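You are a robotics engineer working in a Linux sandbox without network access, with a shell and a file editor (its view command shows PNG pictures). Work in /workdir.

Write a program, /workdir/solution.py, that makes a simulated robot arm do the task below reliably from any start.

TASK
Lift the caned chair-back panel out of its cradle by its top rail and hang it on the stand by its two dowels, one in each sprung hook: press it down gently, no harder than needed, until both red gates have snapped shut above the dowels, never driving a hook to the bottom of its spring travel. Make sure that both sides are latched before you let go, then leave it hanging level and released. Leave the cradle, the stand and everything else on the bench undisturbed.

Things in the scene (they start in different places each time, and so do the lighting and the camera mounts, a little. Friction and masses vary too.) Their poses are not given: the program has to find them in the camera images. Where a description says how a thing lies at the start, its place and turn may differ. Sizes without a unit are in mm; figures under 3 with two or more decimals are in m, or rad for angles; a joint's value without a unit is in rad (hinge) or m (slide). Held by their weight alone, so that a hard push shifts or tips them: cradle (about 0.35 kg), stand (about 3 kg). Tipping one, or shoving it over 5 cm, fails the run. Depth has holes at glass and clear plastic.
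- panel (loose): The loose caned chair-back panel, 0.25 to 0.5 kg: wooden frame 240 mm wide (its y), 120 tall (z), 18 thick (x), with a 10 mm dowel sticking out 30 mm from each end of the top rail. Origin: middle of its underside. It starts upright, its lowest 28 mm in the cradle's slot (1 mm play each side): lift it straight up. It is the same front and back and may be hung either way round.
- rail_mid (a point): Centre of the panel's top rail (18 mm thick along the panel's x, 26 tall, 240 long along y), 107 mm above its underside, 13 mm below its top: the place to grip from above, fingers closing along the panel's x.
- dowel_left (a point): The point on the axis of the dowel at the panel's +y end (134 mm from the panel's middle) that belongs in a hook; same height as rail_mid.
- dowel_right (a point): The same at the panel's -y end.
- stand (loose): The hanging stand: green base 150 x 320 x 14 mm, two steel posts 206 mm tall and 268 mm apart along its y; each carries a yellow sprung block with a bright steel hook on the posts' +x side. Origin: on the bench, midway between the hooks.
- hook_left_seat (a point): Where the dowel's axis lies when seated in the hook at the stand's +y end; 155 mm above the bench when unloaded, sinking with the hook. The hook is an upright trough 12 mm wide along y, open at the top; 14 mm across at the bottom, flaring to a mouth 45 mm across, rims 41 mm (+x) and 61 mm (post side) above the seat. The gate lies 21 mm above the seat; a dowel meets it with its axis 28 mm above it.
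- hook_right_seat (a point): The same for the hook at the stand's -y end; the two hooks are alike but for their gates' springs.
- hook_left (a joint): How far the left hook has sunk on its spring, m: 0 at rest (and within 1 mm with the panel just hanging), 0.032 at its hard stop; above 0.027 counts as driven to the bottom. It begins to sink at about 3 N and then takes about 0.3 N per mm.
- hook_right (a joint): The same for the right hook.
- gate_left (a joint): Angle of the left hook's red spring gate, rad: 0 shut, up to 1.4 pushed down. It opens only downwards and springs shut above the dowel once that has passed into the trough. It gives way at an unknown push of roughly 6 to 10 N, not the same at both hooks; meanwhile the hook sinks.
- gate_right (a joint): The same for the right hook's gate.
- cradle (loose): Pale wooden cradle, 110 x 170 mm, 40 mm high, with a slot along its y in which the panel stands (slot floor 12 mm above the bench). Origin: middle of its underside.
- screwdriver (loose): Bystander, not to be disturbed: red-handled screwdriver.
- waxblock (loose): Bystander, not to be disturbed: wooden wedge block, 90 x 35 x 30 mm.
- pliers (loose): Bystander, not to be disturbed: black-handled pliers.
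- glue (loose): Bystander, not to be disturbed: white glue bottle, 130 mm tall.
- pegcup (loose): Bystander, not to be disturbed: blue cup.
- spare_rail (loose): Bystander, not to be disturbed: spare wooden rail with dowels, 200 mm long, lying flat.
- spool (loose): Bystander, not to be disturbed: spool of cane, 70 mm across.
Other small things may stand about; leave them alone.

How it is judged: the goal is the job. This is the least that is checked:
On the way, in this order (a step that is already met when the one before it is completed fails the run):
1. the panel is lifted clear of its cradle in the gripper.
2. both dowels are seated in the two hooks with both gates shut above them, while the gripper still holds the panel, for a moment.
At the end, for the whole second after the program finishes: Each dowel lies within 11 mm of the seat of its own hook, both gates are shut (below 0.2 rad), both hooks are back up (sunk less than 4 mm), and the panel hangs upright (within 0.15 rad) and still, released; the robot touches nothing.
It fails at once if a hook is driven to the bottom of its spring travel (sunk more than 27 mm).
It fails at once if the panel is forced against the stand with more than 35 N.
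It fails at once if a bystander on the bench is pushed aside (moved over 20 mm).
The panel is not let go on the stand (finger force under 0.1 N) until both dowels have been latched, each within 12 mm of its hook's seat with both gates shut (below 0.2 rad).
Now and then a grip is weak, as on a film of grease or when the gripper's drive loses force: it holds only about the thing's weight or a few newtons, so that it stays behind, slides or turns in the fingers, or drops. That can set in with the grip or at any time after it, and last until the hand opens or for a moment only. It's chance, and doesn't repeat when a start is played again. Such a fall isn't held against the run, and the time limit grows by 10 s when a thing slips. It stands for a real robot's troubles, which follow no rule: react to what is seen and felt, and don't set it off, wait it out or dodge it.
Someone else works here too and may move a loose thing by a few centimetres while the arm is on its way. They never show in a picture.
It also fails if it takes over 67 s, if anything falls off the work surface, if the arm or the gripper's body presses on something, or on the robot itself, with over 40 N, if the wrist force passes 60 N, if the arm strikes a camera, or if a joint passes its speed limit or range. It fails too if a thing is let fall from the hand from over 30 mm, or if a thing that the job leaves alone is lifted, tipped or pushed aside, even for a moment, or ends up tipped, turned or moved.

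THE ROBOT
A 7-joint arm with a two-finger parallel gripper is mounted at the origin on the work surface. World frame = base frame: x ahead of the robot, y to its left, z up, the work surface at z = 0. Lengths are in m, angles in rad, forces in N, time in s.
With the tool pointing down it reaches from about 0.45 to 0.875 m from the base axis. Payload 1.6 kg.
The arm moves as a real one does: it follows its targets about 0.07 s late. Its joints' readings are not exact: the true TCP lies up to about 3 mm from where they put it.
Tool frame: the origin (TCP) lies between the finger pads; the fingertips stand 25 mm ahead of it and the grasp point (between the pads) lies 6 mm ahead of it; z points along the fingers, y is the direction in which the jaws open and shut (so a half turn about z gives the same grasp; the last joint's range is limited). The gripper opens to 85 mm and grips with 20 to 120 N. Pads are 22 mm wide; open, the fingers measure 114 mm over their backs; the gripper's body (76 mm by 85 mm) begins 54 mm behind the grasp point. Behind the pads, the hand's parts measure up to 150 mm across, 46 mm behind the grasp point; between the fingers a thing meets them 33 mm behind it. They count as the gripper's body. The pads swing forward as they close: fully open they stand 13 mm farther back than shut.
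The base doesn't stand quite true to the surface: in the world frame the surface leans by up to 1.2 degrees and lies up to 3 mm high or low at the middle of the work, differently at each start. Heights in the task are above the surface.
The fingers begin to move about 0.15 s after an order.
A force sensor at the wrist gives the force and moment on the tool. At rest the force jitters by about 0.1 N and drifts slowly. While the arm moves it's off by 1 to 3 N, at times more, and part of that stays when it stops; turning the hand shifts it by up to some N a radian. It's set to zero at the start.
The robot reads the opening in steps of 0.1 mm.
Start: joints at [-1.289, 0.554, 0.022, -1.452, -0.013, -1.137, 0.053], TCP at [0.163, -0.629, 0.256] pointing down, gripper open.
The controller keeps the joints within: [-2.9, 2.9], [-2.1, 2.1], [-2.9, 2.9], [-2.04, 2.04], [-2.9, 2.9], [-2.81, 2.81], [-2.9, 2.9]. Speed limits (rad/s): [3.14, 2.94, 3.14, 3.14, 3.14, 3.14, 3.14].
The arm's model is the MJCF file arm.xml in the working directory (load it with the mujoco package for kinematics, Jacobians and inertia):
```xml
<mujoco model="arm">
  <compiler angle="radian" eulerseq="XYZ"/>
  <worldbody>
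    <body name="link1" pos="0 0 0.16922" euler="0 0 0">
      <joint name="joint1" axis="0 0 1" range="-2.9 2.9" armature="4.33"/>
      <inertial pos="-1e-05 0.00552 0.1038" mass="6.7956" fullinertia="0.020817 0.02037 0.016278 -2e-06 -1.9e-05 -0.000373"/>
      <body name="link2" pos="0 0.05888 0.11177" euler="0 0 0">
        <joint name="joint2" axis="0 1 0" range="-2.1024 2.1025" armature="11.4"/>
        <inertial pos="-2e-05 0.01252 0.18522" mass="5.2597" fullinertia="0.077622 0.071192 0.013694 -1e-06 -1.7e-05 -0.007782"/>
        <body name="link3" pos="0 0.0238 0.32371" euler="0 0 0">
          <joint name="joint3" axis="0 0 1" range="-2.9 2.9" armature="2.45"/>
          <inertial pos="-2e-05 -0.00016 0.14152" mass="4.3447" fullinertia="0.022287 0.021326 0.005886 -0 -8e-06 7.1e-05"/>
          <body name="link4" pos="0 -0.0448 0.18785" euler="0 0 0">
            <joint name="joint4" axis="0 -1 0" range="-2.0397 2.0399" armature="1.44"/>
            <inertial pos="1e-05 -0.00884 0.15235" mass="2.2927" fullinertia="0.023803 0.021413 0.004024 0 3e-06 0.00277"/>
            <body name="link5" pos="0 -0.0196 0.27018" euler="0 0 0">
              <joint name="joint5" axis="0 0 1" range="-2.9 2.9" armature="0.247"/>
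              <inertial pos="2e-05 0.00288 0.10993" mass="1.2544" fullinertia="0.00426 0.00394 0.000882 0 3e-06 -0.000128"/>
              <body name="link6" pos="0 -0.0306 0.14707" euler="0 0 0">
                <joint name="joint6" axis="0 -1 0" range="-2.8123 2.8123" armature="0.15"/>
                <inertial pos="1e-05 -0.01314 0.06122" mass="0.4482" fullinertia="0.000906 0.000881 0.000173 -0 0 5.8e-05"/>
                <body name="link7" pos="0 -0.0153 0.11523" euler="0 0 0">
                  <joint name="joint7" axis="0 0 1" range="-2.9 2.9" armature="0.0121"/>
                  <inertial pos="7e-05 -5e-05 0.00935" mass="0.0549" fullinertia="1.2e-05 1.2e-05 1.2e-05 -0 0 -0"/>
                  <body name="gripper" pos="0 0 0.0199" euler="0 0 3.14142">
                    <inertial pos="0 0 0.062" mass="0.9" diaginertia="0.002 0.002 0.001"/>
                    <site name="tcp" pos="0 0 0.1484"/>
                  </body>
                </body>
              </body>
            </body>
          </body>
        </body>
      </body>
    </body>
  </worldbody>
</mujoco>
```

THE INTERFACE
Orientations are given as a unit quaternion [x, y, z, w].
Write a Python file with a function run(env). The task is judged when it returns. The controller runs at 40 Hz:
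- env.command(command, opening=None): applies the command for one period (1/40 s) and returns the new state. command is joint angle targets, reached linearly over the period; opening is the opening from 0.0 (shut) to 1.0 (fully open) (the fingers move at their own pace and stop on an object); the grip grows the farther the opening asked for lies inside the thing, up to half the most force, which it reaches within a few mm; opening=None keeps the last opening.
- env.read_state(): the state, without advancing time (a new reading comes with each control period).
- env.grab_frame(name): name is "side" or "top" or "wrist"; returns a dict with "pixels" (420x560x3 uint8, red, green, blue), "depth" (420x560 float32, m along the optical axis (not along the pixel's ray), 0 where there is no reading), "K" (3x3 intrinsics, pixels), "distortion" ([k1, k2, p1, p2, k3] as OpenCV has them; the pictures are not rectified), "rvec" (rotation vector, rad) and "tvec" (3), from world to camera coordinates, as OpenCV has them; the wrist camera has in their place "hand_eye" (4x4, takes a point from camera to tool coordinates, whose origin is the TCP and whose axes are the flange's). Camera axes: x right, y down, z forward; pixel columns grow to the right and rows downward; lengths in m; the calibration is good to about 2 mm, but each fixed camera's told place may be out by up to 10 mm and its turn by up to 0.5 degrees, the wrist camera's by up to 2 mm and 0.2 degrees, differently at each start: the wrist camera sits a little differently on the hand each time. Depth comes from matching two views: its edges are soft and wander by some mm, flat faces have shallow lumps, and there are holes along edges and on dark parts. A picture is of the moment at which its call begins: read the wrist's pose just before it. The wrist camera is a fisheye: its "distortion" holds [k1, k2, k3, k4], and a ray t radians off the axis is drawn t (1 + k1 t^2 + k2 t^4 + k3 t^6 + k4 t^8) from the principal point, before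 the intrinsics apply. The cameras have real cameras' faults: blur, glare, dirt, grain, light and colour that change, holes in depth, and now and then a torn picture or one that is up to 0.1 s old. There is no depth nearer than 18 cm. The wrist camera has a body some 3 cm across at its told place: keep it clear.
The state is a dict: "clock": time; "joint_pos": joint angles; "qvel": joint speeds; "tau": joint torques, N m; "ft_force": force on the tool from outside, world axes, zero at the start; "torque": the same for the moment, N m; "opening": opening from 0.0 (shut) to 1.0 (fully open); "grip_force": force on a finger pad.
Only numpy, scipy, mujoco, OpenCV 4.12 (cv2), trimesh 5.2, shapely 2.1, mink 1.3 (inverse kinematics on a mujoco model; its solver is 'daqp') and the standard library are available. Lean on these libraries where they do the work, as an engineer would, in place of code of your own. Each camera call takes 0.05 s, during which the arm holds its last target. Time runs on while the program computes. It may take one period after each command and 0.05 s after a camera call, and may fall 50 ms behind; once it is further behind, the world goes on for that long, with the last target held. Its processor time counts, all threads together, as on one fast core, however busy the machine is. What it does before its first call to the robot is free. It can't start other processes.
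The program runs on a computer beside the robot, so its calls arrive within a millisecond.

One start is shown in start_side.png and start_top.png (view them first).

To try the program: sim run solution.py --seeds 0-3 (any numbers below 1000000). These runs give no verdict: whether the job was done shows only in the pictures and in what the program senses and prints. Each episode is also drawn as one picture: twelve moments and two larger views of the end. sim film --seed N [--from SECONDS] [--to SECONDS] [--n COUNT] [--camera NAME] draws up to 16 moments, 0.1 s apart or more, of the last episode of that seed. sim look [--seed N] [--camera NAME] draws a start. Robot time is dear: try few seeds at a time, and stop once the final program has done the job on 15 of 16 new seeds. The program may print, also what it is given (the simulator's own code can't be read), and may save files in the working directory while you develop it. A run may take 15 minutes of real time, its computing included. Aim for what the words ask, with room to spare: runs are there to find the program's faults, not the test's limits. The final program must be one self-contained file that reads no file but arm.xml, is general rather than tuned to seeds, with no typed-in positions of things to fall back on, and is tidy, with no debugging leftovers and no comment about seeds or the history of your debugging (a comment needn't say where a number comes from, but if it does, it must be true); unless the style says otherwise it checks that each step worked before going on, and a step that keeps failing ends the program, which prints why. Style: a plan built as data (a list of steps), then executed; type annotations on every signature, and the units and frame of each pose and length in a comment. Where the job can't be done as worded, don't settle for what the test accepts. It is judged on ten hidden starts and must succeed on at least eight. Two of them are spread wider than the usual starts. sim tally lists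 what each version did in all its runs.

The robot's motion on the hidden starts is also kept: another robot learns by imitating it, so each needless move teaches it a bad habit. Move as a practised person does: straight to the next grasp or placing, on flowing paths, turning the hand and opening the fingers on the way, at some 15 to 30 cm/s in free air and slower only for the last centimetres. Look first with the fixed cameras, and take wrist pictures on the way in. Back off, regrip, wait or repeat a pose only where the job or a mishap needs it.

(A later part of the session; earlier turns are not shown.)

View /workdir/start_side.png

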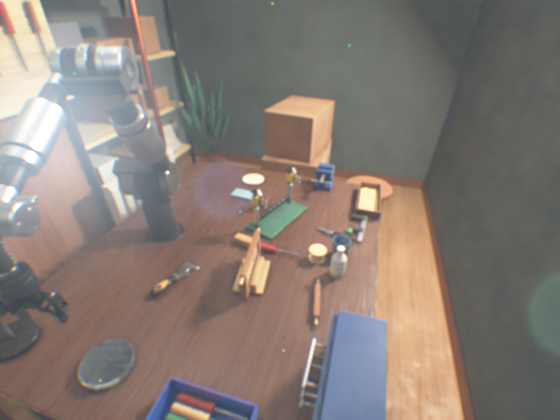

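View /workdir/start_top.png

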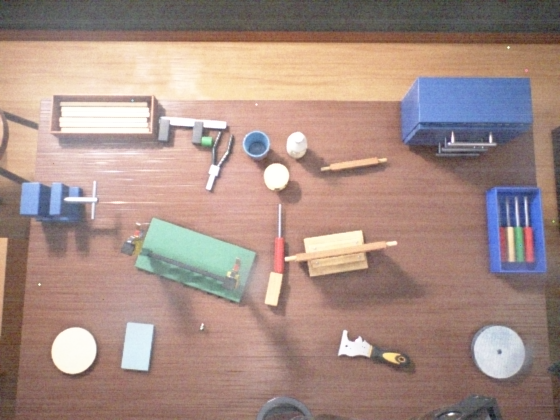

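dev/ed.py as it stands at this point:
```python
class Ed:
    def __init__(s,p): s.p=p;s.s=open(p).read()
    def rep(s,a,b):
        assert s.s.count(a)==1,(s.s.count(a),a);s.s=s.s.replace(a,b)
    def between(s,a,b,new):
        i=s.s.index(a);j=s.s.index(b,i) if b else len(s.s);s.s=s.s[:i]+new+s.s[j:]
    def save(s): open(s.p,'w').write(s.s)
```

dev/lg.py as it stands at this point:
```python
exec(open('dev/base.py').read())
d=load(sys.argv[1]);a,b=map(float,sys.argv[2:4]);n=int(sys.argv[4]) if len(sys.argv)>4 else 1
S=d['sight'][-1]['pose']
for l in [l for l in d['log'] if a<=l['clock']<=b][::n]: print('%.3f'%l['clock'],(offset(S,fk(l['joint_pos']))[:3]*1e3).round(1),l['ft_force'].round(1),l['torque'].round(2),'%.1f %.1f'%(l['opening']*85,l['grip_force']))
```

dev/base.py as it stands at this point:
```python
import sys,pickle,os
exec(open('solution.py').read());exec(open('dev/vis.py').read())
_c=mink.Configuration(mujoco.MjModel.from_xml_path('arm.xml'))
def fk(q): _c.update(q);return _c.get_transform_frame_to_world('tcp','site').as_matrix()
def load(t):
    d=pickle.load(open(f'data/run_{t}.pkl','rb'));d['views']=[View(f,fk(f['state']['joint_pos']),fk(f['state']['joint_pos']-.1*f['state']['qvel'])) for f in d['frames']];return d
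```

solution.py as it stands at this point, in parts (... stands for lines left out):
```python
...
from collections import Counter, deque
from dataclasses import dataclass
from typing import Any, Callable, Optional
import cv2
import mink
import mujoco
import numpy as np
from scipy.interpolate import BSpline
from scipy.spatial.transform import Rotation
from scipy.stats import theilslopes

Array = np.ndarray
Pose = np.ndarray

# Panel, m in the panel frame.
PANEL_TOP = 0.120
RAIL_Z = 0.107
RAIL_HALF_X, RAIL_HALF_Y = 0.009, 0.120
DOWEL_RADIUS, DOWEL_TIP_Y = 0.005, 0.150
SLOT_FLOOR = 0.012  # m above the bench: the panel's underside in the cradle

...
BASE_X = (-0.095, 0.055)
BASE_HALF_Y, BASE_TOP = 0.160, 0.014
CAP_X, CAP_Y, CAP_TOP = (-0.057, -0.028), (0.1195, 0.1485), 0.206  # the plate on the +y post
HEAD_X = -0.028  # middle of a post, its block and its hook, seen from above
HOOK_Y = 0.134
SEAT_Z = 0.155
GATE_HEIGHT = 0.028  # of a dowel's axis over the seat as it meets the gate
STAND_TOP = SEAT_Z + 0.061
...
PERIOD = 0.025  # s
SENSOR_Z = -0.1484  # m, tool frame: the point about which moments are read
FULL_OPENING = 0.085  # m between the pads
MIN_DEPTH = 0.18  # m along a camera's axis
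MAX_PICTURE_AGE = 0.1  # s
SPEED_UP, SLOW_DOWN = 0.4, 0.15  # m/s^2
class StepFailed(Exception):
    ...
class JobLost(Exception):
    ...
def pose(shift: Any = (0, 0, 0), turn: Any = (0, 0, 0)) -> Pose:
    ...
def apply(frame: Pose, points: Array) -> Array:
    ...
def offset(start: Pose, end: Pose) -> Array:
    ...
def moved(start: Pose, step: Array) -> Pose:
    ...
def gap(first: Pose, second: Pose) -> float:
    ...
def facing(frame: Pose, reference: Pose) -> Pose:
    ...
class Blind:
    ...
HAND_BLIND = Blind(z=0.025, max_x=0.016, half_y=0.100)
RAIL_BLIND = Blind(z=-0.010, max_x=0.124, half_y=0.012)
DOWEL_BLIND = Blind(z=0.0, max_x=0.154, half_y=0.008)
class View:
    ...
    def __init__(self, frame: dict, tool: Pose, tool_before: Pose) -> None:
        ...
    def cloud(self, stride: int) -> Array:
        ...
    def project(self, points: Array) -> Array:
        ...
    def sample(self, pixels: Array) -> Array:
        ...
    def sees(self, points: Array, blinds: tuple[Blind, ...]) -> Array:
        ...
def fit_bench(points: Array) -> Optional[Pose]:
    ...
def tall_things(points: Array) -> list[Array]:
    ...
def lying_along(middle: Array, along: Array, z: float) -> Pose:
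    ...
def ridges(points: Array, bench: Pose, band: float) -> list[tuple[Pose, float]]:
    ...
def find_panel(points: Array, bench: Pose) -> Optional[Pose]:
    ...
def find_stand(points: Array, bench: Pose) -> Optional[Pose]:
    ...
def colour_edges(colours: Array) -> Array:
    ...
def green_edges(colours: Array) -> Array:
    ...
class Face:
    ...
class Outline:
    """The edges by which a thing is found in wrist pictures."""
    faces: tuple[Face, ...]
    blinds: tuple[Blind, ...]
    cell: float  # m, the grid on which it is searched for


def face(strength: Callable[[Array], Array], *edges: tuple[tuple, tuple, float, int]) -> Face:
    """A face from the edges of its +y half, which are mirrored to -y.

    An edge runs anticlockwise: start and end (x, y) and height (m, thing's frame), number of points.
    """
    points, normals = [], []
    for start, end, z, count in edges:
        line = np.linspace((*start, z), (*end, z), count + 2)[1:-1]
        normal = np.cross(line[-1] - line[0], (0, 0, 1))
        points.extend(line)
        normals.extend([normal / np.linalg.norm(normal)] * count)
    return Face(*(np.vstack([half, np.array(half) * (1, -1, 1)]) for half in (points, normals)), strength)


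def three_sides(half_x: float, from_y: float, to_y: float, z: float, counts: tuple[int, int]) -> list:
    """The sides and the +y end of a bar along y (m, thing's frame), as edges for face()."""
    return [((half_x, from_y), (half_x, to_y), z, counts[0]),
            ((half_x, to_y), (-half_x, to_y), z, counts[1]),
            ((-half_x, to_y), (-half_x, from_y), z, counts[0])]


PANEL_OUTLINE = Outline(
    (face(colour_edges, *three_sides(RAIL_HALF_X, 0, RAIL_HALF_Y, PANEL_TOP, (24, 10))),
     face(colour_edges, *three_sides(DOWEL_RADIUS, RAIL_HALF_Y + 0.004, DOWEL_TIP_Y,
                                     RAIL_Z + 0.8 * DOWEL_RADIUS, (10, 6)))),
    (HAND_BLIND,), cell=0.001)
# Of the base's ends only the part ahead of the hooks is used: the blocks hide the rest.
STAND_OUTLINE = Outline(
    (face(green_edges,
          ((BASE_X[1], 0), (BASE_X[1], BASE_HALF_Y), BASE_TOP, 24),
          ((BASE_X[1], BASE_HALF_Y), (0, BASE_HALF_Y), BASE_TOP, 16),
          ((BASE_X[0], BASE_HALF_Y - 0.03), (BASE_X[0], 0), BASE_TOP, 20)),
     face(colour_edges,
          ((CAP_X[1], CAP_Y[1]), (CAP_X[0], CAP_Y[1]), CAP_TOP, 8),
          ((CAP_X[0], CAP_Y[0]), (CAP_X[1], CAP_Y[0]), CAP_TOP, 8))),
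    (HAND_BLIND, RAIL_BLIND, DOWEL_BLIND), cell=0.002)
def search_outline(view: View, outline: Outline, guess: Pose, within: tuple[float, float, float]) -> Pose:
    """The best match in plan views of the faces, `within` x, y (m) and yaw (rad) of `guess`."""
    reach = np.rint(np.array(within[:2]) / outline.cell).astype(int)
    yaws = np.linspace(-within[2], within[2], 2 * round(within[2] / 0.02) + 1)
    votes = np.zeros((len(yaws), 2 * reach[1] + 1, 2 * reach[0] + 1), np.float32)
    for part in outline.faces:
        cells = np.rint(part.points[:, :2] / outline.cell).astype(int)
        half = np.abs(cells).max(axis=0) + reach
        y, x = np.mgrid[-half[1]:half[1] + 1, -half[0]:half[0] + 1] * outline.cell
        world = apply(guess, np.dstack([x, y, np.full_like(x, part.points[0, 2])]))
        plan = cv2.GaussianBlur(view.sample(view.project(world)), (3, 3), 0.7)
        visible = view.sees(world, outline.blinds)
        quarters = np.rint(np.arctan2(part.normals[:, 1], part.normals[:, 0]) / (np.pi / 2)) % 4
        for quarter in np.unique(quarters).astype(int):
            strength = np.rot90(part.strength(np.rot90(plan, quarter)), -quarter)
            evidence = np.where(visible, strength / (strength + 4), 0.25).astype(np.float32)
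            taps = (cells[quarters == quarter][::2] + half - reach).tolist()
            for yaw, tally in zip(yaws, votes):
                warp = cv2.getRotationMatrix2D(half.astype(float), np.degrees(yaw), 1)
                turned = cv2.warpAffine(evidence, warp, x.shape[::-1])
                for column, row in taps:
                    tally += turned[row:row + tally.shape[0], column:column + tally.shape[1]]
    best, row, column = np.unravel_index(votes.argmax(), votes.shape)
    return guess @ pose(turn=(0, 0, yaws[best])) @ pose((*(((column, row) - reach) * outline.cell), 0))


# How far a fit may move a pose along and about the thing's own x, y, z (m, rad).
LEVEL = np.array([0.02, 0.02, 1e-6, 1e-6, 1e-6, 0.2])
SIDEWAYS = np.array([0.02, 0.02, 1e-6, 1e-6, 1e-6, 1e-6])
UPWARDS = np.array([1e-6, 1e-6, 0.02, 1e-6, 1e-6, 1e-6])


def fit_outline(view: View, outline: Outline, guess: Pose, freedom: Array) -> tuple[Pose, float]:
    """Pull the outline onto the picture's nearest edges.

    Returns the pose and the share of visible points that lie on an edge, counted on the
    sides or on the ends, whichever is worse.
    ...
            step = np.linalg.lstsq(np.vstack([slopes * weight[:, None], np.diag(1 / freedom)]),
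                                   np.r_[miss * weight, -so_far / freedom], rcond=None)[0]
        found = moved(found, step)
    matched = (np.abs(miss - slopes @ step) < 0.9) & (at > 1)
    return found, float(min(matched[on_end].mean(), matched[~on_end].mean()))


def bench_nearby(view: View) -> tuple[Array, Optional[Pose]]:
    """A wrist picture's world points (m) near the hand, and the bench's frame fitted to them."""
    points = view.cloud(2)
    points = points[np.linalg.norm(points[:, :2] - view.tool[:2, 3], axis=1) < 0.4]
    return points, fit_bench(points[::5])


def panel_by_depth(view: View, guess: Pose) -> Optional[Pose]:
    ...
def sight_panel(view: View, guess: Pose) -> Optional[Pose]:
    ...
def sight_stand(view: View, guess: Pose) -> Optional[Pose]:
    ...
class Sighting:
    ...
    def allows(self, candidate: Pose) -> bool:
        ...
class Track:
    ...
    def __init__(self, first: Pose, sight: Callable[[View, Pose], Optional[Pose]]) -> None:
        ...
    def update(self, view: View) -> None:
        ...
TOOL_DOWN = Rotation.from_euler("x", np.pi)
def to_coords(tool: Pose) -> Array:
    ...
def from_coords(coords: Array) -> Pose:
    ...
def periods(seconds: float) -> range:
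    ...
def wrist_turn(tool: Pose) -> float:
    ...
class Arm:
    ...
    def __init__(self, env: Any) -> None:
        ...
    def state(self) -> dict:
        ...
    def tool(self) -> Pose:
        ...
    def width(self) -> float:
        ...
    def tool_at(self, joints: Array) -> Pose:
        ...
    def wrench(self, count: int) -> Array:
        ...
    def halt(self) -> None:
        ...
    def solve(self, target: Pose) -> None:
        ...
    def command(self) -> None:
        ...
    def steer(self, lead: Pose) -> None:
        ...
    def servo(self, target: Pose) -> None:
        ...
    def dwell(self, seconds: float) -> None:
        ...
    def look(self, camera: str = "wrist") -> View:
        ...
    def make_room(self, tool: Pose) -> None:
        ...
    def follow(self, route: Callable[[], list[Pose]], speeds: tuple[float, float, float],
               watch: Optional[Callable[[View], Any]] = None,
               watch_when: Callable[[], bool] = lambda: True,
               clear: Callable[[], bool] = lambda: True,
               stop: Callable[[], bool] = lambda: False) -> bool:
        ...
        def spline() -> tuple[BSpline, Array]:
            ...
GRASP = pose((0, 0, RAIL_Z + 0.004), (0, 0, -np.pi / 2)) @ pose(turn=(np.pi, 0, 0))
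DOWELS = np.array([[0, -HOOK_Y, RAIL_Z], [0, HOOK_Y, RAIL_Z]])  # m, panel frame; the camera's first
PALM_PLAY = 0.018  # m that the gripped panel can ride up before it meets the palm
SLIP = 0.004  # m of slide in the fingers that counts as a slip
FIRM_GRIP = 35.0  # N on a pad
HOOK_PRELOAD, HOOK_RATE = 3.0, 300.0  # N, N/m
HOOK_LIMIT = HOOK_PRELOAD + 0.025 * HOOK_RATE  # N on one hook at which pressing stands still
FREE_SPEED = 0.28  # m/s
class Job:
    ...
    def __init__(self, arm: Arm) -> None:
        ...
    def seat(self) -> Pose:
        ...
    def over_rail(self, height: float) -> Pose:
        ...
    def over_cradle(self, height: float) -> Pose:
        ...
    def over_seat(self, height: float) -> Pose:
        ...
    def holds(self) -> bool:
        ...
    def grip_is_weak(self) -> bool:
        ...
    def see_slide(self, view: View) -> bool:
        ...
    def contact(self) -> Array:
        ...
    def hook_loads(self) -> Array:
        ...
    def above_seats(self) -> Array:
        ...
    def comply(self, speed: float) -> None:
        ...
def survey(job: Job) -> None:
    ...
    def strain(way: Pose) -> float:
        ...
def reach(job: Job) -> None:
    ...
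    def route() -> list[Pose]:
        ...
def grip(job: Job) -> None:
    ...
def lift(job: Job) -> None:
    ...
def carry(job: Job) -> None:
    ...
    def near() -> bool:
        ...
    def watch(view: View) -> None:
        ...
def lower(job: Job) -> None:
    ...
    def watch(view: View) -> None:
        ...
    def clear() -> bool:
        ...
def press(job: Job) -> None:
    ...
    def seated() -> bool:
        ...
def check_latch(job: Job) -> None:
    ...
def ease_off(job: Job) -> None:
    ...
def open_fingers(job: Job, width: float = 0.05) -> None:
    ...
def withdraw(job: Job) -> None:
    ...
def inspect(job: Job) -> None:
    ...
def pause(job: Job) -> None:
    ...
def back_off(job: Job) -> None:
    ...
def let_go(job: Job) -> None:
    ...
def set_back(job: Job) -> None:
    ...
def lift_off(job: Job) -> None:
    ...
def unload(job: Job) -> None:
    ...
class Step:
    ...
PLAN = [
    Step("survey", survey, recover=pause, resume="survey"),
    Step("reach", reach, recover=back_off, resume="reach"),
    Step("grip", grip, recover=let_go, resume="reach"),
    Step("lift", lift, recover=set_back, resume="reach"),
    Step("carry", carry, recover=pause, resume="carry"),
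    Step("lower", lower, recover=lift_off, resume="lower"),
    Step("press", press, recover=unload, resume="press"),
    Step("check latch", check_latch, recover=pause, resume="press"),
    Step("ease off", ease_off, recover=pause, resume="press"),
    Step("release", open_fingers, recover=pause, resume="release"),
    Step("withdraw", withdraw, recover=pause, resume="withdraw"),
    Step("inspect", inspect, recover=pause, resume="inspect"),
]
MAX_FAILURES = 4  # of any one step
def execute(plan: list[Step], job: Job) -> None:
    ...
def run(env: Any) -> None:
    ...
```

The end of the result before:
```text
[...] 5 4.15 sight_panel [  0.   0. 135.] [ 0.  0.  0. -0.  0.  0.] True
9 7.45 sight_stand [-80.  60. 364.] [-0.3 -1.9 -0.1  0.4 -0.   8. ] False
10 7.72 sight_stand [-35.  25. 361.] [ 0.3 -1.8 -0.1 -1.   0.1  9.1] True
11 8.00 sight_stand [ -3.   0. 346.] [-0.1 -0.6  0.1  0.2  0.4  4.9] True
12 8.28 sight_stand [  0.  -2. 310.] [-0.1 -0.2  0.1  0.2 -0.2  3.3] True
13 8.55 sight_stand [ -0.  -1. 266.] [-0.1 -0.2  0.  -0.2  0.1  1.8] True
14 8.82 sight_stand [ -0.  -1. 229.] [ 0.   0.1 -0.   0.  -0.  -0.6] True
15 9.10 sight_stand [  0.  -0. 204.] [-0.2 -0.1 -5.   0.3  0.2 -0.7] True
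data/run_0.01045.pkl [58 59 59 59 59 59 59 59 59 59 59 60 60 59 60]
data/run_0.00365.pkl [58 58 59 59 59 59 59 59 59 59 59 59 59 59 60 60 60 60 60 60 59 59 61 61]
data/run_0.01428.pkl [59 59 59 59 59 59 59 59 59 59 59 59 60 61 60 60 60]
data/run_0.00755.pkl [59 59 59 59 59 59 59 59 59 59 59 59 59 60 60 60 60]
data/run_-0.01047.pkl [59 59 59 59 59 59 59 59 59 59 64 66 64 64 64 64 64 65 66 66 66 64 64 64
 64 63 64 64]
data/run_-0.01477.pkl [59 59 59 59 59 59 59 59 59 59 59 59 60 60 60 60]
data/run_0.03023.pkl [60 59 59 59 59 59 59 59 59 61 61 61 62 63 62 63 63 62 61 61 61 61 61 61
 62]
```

```bash
cd /workdir; python - <<'E'
import sys;sys.path.insert(0,'dev')
from ed import Ed
e=Ed('solution.py')
e.between("def three_sides","# Of the base's ends",'''def both_sides(half_x: float, from_y: float, to_y: float, z: float, count: int) -> list[Edge]:
    """The two long edges of a bar along y (m, thing's frame)."""
    return [((half_x, from_y), (half_x, to_y), z, count), ((-half_x, to_y), (-half_x, from_y), z, count)]


SEEN_X, SEEN_Y = RAIL_HALF_X - 0.0003, RAIL_HALF_Y - 0.0005  # m: the rail's edges are rounded
PANEL_OUTLINE = Outline(
    (face(colour_edges, *both_sides(SEEN_X, 0, SEEN_Y, PANEL_TOP, 24),
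          ((SEEN_X, SEEN_Y), (-SEEN_X, SEEN_Y), PANEL_TOP, 10)),
     face(colour_edges, *both_sides(DOWEL_RADIUS, RAIL_HALF_Y + 0.006, DOWEL_TIP_Y, RAIL_Z + 0.002, 10),
          ((0.003, DOWEL_TIP_Y), (-0.003, DOWEL_TIP_Y), RAIL_Z + DOWEL_RADIUS, 8))),
    (HAND_BLIND,), cell=0.001)
''')
e.rep("*edges: tuple[tuple, tuple, float, int])","*edges: Edge)")
e.between('''    """A face from the edges''',"    points, normals = [], []",'''    """A face from the edges of its +y half, which run anticlockwise and are mirrored to -y."""
''')
e.rep("Pose = np.ndarray\n","Pose = np.ndarray\nEdge = tuple[tuple, tuple, float, int]  # start (x, y), end (x, y), z (m, thing's frame), number of points\n")
e.rep("part.points[0, 2])","part.points[:, 2].max())")
e.rep("UPWARDS = np.array([1e-6, 1e-6, 0.02, 1e-6, 1e-6, 1e-6])\n","")
e.rep("def bench_nearby",'''def sight_slide(view: View, gripped: Pose, last: float) -> Optional[float]:
    """How far (m, panel z) the panel's end under the camera lies above the pose `gripped`.

    Of two slides that match about as well, the one nearer to `last` (m) is taken.
    """
    points = np.vstack([part.points for part in PANEL_OUTLINE.faces])
    normals = np.vstack([part.normals for part in PANEL_OUTLINE.faces])
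    near = points[:, 1] < -0.07
    points, normals = points[near], normals[near]
    slides = np.arange(-0.036, 0.036, 0.0005)
    across = points[:, None] + normals[:, None] * np.array([-0.0007, 0, 0.0007])[:, None]
    probes = across + (slides[:, None] * (0, 0, 1))[:, None, None]
    strength = colour_edges(view.sample(view.project(apply(gripped, probes.reshape(-1, 3, 3)))))[:, 1]
    evidence = (strength / (strength + 6)).reshape(len(slides), -1)
    on_end, on_dowel = normals[:, 1] < -0.5, points[:, 1] < -RAIL_HALF_Y
    match = np.cbrt(np.prod([evidence[:, group].mean(axis=1)
                             for group in (on_end & on_dowel, on_end & ~on_dowel, ~on_end)], axis=0))
    best = np.argmax(match - 3 * np.abs(slides - last))
    return float(slides[best]) if match[best] > 1.4 * np.median(match) else None


def bench_nearby''')
e.save()
E
cat > dev/t6.py <<'E'
src=open('dev/base.py').read().replace("open('solution.py').read()","open('solution.py').read().replace('return float(slides[best]) if match[best] > 1.4 * np.median(match) else None','return slides[best],match[best]/np.median(match),match[best]')");exec(src)
import glob
for f in glob.glob('data/run*'):
    d=load(f[9:-4])
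    if not d.get('slide'):continue
    i=d['slide'][0][0]-1;v=d['views'][i];N=v.tool@np.linalg.inv(GRASP)
    T,q=fit_outline(v,PANEL_OUTLINE,search_outline(v,PANEL_OUTLINE,N,(.004,.04,0)),SIDEWAYS);H=np.linalg.inv(v.tool)@T
    print(f,(offset(N,T)[:2]*1e3).round(1),round(q,2),'before',round(offset(v.tool,d['views'][i-1].tool)[2]*1e3))
    print('   ',' '.join('%.1f(%.1f,%.2f)'%tuple(np.array(sight_slide(v,v.tool@H,0))*[1e3,1,1]) for v in d['views'][i-3:] if v.fisheye))
E
python dev/t6.py
cat > dev/pr.py <<'E'
import pickle,sys,numpy as np
np.set_printoptions(precision=1,suppress=True,linewidth=190,floatmode='fixed')
d=pickle.load(open(f'data/run_{sys.argv[1]}.pkl','rb'));a,b,n=map(float,sys.argv[2:5])
for p in [p for p in d['press'] if a<=p[0]<=b][::int(n)]: print('%.2f v%4.0f'%(p[0],p[1]*1e3),p[[2,3,4,5,7]]*1e3,'load',p[8:10],'h',p[10:12]*1e3,'F',p[12:14],'g%.0f s%.1f'%(p[18],p[19]*1e3))
E
python dev/pr.py 0.01428 9 13 2
```

```text
data/run_0.01045.pkl [ 0.  -0.3] 0.93 before -24
    -4.5(1.4,0.30) 11.0(2.5,0.48) -23.5(3.1,0.76) 0.0(4.8,0.79) 0.0(4.4,0.76) 0.0(4.2,0.74) 1.5(3.1,0.67) 1.0(3.5,0.68) 1.0(3.2,0.67) 0.5(3.4,0.66) 1.0(3.6,0.65) 1.0(3.5,0.64) 1.0(3.5,0.66) -0.5(3.1,0.68) 1.0(3.3,0.71) 1.5(3.2,0.72) 0.5(2.5,0.69) -26.0(1.6,0.29)
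data/run_0.01428.pkl [ 0.8 -0.4] 0.98 before -25
    -19.5(1.6,0.26) 0.0(1.4,0.27) -23.5(2.4,0.55) 0.5(3.4,0.59) -0.5(3.4,0.59) 0.5(3.9,0.57) 2.5(1.8,0.52) 1.0(1.8,0.62) 0.5(2.6,0.68) -0.5(1.8,0.62) -0.5(1.9,0.65) -0.5(1.8,0.66) 0.0(2.2,0.69) 0.0(3.0,0.69) 0.5(3.0,0.71) 0.5(3.3,0.71) 1.0(2.4,0.63) 1.5(2.4,0.66) 20.0(1.8,0.54)
data/run_0.00755.pkl [ 0.5 -0.7] 0.89 before -24
    34.5(2.2,0.46) 11.5(2.2,0.40) -21.0(3.2,0.64) 0.5(3.7,0.71) 0.5(3.5,0.70) 1.0(3.1,0.70) -1.5(2.6,0.62) -1.5(2.6,0.67) 1.0(2.4,0.54) -2.0(2.7,0.64) -2.0(3.2,0.62) 0.0(2.9,0.62) -0.5(3.2,0.69) 0.0(3.3,0.72) 0.0(3.4,0.72) 2.0(3.5,0.68) 2.5(2.2,0.49) 9.0(1.5,0.27)
data/run_-0.01047.pkl [-0.   0.1] 0.94 before -29
    -14.0(2.0,0.17) 7.0(1.9,0.19) -25.5(3.8,0.48) 0.0(6.5,0.66) 0.0(7.0,0.64) 0.0(5.9,0.60) 0.0(5.3,0.61) 0.0(4.9,0.59) 0.5(3.7,0.65) 0.0(3.6,0.63) 0.0(4.1,0.63) -2.5(4.0,0.60) -2.5(3.6,0.59) -2.5(3.8,0.59) -5.5(3.7,0.55) 7.5(3.1,0.48) -2.5(3.4,0.58) -3.0(2.8,0.66) -3.0(2.5,0.68) -3.0(2.7,0.70) -3.0(2.3,0.64) -3.0(2.1,0.62) -35.5(2.0,0.40)
data/run_-0.01477.pkl [-0.  -0.2] 0.89 before -27
    -3.0(1.2,0.32) -34.5(1.6,0.41) -24.0(2.1,0.61) 0.0(3.1,0.79) 0.0(3.1,0.78) 0.5(2.9,0.74) -0.5(2.2,0.66) 0.0(2.5,0.72) 0.0(2.6,0.75) 0.0(2.7,0.76) 0.0(2.7,0.75) 0.0(2.6,0.74) 0.0(2.4,0.77) 0.0(2.2,0.77) 0.5(2.4,0.78) 0.5(2.4,0.79) 0.5(2.1,0.71) -4.0(1.3,0.44)
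data/run_0.03023.pkl [ 2.2 -1.6] 0.88 before -22
    32.5(2.0,0.31) 8.5(1.4,0.19) -21.0(3.8,0.59) 0.0(6.3,0.77) 0.0(5.6,0.77) 0.5(6.2,0.72) 1.0(2.2,0.70) -0.5(2.5,0.73) 0.0(2.4,0.75) -2.0(2.4,0.75) -2.5(3.0,0.77) -2.5(3.3,0.76) -2.5(3.2,0.77) -3.0(3.0,0.80) -2.0(3.0,0.79) -0.5(2.6,0.75) -1.5(1.9,0.62) -2.0(2.0,0.63) -1.0(1.3,0.35)
9.55 v -30 [-0.2 -0.3 40.4  0.6  2.3] load [-0.1 -0.2] h [40.3 40.5] F [ 0.3 -0.1] g59 s0.0
9.60 v -30 [-0.5 -0.2 38.7  1.4  2.0] load [-0.3 -0.1] h [38.5 38.9] F [-0.3 -0.1] g59 s0.0
9.65 v -30 [-0.3 -0.4 37.8  0.6  1.9] load [-0.1  0.1] h [37.7 37.9] F [ 0.0 -0.3] g59 s0.0
9.70 v -30 [-0.0 -0.6 36.9 -0.3  1.9] load [0.0 0.2] h [36.9 36.8] F [ 0.1 -0.3] g59 s0.0
9.75 v -30 [ 0.0 -0.7 35.7 -0.5  1.7] load [0.1 0.1] h [35.7 35.6] F [ 0.0 -0.2] g59 s0.0
9.80 v -30 [ 0.0 -0.6 34.2 -0.4  1.7] load [-0.1  0.3] h [34.3 34.2] F [ 0.0 -0.4] g59 s0.0
9.85 v -30 [-0.0 -0.5 32.6 -0.3  1.7] load [-0.2  0.2] h [32.7 32.6] F [-0.1 -0.5] g59 s0.0
9.90 v -30 [-0.1 -0.5 31.0 -0.1  1.7] load [-0.1  0.1] h [31.0 31.0] F [-0.5 -0.3] g59 s0.0
10.00 v -30 [-0.2 -0.3 28.1  0.5  1.7] load [-0.1  0.0] h [28.0 28.1] F [-0.1 -0.3] g59 s0.0
10.05 v -30 [-0.2 -0.3 27.4  0.6  1.7] load [1.7 1.8] h [27.3 27.5] F [-1.0  0.5] g59 s0.0
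10.10 v -30 [-0.1 -0.5 26.8  0.2  1.7] load [3.3 3.6] h [27.8 28.7] F [-1.7  1.4] g60 s0.0
10.15 v -30 [-0.1 -0.6 25.7 -0.4  1.5] load [3.8 4.1] h [28.4 29.2] F [-1.8  1.4] g60 s0.0
10.20 v -30 [-0.0 -0.6 24.3 -0.8  1.5] load [4.4 4.4] h [28.9 28.8] F [-1.4  1.6] g60 s0.0
10.25 v -30 [-0.0 -0.7 22.8 -1.0  1.5] load [4.8 4.5] h [28.9 27.7] F [-0.9  1.6] g60 s0.0
10.30 v -30 [-0.0 -0.7 21.2 -1.1  1.6] load [5.0 4.8] h [28.1 27.2] F [-1.2  1.4] g60 s0.0
10.35 v -30 [ 0.0 -0.7 19.8 -1.2  1.6] load [5.3 5.1] h [27.5 26.6] F [-1.1  1.4] g60 s0.0
10.45 v -30 [ 0.1 -0.7 17.3 -1.5  1.6] load [5.6 5.3] h [26.2 24.8] F [-0.7  1.5] g60 s0.0
10.50 v -30 [ 0.2 -0.8 16.6 -1.6  1.6] load [5.8 5.6] h [26.3 25.1] F [-0.5  1.6] g60 s0.0
10.55 v -30 [ 0.4 -0.9 15.7 -2.2  1.5] load [6.1 5.8] h [26.3 24.6] F [-0.2  1.6] g60 s0.0
10.60 v -30 [ 0.6 -1.0 14.4 -2.6  1.5] load [6.3 5.8] h [25.7 23.4] F [0.3 1.3] g60 s0.0
10.65 v -30 [ 0.8 -1.2 13.0 -3.0  1.5] load [6.5 5.8] h [25.2 21.9] F [0.5 1.1] g60 s0.0
10.70 v -30 [ 1.0 -1.3 11.5 -3.4  1.3] load [6.8 5.8] h [24.6 20.4] F [1.2 0.9] g61 s0.0
10.75 v -30 [ 1.1 -1.4 10.1 -3.7  1.1] load [6.9 5.6] h [23.4 18.1] F [1.0 0.4] g61 s0.0
10.80 v -29 [ 1.3 -1.6  8.6 -4.0  1.1] load [7.0 5.6] h [22.4 16.7] F [1.4 0.1] g61 s0.0
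10.90 v -28 [ 1.5 -1.7  6.0 -4.3  1.3] load [7.0 4.2] h [19.8  9.6] F [2.0 0.3] g60 s0.0
10.95 v -28 [ 1.5 -1.7  5.1 -4.4  1.3] load [6.8 1.0] h [18.2  4.5] F [2.0 0.8] g60 s0.0
11.00 v -30 [ 1.5 -1.7  3.9 -4.2  1.3] load [6.7 1.3] h [16.6  3.3] F [ 2.0 -0.0] g60 s0.0
11.05 v -29 [ 1.5 -1.7  2.5 -3.9  1.4] load [7.0 3.7] h [16.4  4.3] F [ 2.3 -0.1] g60 s0.0
11.10 v -28 [ 1.6 -1.7  1.0 -3.7  2.0] load [6.6 4.0] h [13.6  3.9] F [2.6 0.3] g60 s0.0
11.15 v -30 [ 1.7 -1.8 -0.5 -3.5  2.5] load [5.9 4.7] h [9.5 4.6] F [2.8 0.4] g60 s0.0
11.20 v -30 [ 1.7 -1.8 -2.1 -3.2  3.1] load [3.6 4.4] h [0.2 2.2] F [ 2.9 -0.5] g60 s0.0
11.25 v -30 [ 1.1 -1.3 -4.1 -1.2  2.7] load [1.6 5.5] h [-3.9  4.3] F [ 0.1 -0.6] g60 s0.0
11.35 v   0 [ 1.1 -1.1 -6.4 -0.3  2.8] load [4.3 5.3] h [-1.9  1.3] F [ 0.5 -0.3] g60 s0.0
11.45 v   8 [ 1.1 -1.2 -6.7 -0.2  2.7] load [4.3 5.4] h [-2.4  1.3] F [ 0.3 -0.1] g60 s0.0
11.50 v   8 [ 1.0 -1.2 -6.7 -0.3  2.8] load [4.3 5.5] h [-2.4  1.6] F [ 0.4 -0.1] g60 s0.0
11.55 v   8 [ 1.0 -1.2 -6.7 -0.3  2.7] load [4.3 5.4] h [-2.3  1.4] F [ 0.4 -0.1] g60 s0.0
11.60 v   8 [ 1.0 -1.2 -6.7 -0.2  2.7] load [4.2 5.4] h [-2.7  1.4] F [ 0.3 -0.2] g60 s0.0
11.65 v   8 [ 1.0 -1.1 -6.6 -0.2  2.8] load [4.1 5.3] h [-2.8  1.0] F [ 1.0 -0.7] g60 s0.0
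11.70 v   8 [ 1.0 -1.1 -6.3 -0.3  2.8] load [4.1 5.0] h [-2.5  0.4] F [ 1.4 -1.0] g60 s0.0
11.75 v   8 [ 0.9 -1.0 -6.0 -0.1  2.8] load [4.0 4.9] h [-2.6  0.4] F [ 1.5 -0.9] g60 s0.0
11.80 v   8 [ 0.9 -1.0 -5.7  0.1  2.8] load [3.9 4.9] h [-2.8  0.5] F [ 1.5 -0.8] g60 s0.0
11.85 v   8 [ 0.9 -1.0 -5.3  0.2  2.8] load [3.8 4.8] h [-2.5  0.8] F [ 1.2 -0.7] g60 s0.0
11.90 v   8 [ 0.9 -1.0 -5.0  0.3  2.8] load [3.6 4.8] h [-3.1  1.0] F [ 1.1 -0.8] g60 s0.0
11.95 v   8 [ 0.9 -1.0 -4.6  0.5  2.8] load [3.7 4.5] h [-2.4  0.6] F [ 0.9 -1.3] g60 s0.0
12.00 v   8 [ 0.9 -0.9 -4.1  0.7  3.0] load [3.4 4.3] h [-2.9  0.2] F [ 0.6 -1.7] g60 s0.0
12.05 v   8 [ 0.9 -0.7 -3.5  1.0  3.2] load [3.2 4.1] h [-3.1  0.2] F [ 0.0 -1.7] g60 s0.0
12.10 v   8 [ 0.9 -0.6 -2.9  1.0  3.4] load [3.0 3.9] h [-3.1  0.2] F [-0.2 -1.5] g60 s0.0
12.15 v   8 [ 0.9 -0.5 -2.4  1.1  3.6] load [2.8 3.7] h [-2.5  0.1] F [-0.4 -1.3] g60 s0.0
12.20 v   8 [ 1.0 -0.3 -1.8  1.1  3.8] load [2.8 3.5] h [-2.0 -0.1] F [-0.5 -1.1] g60 s0.0
```

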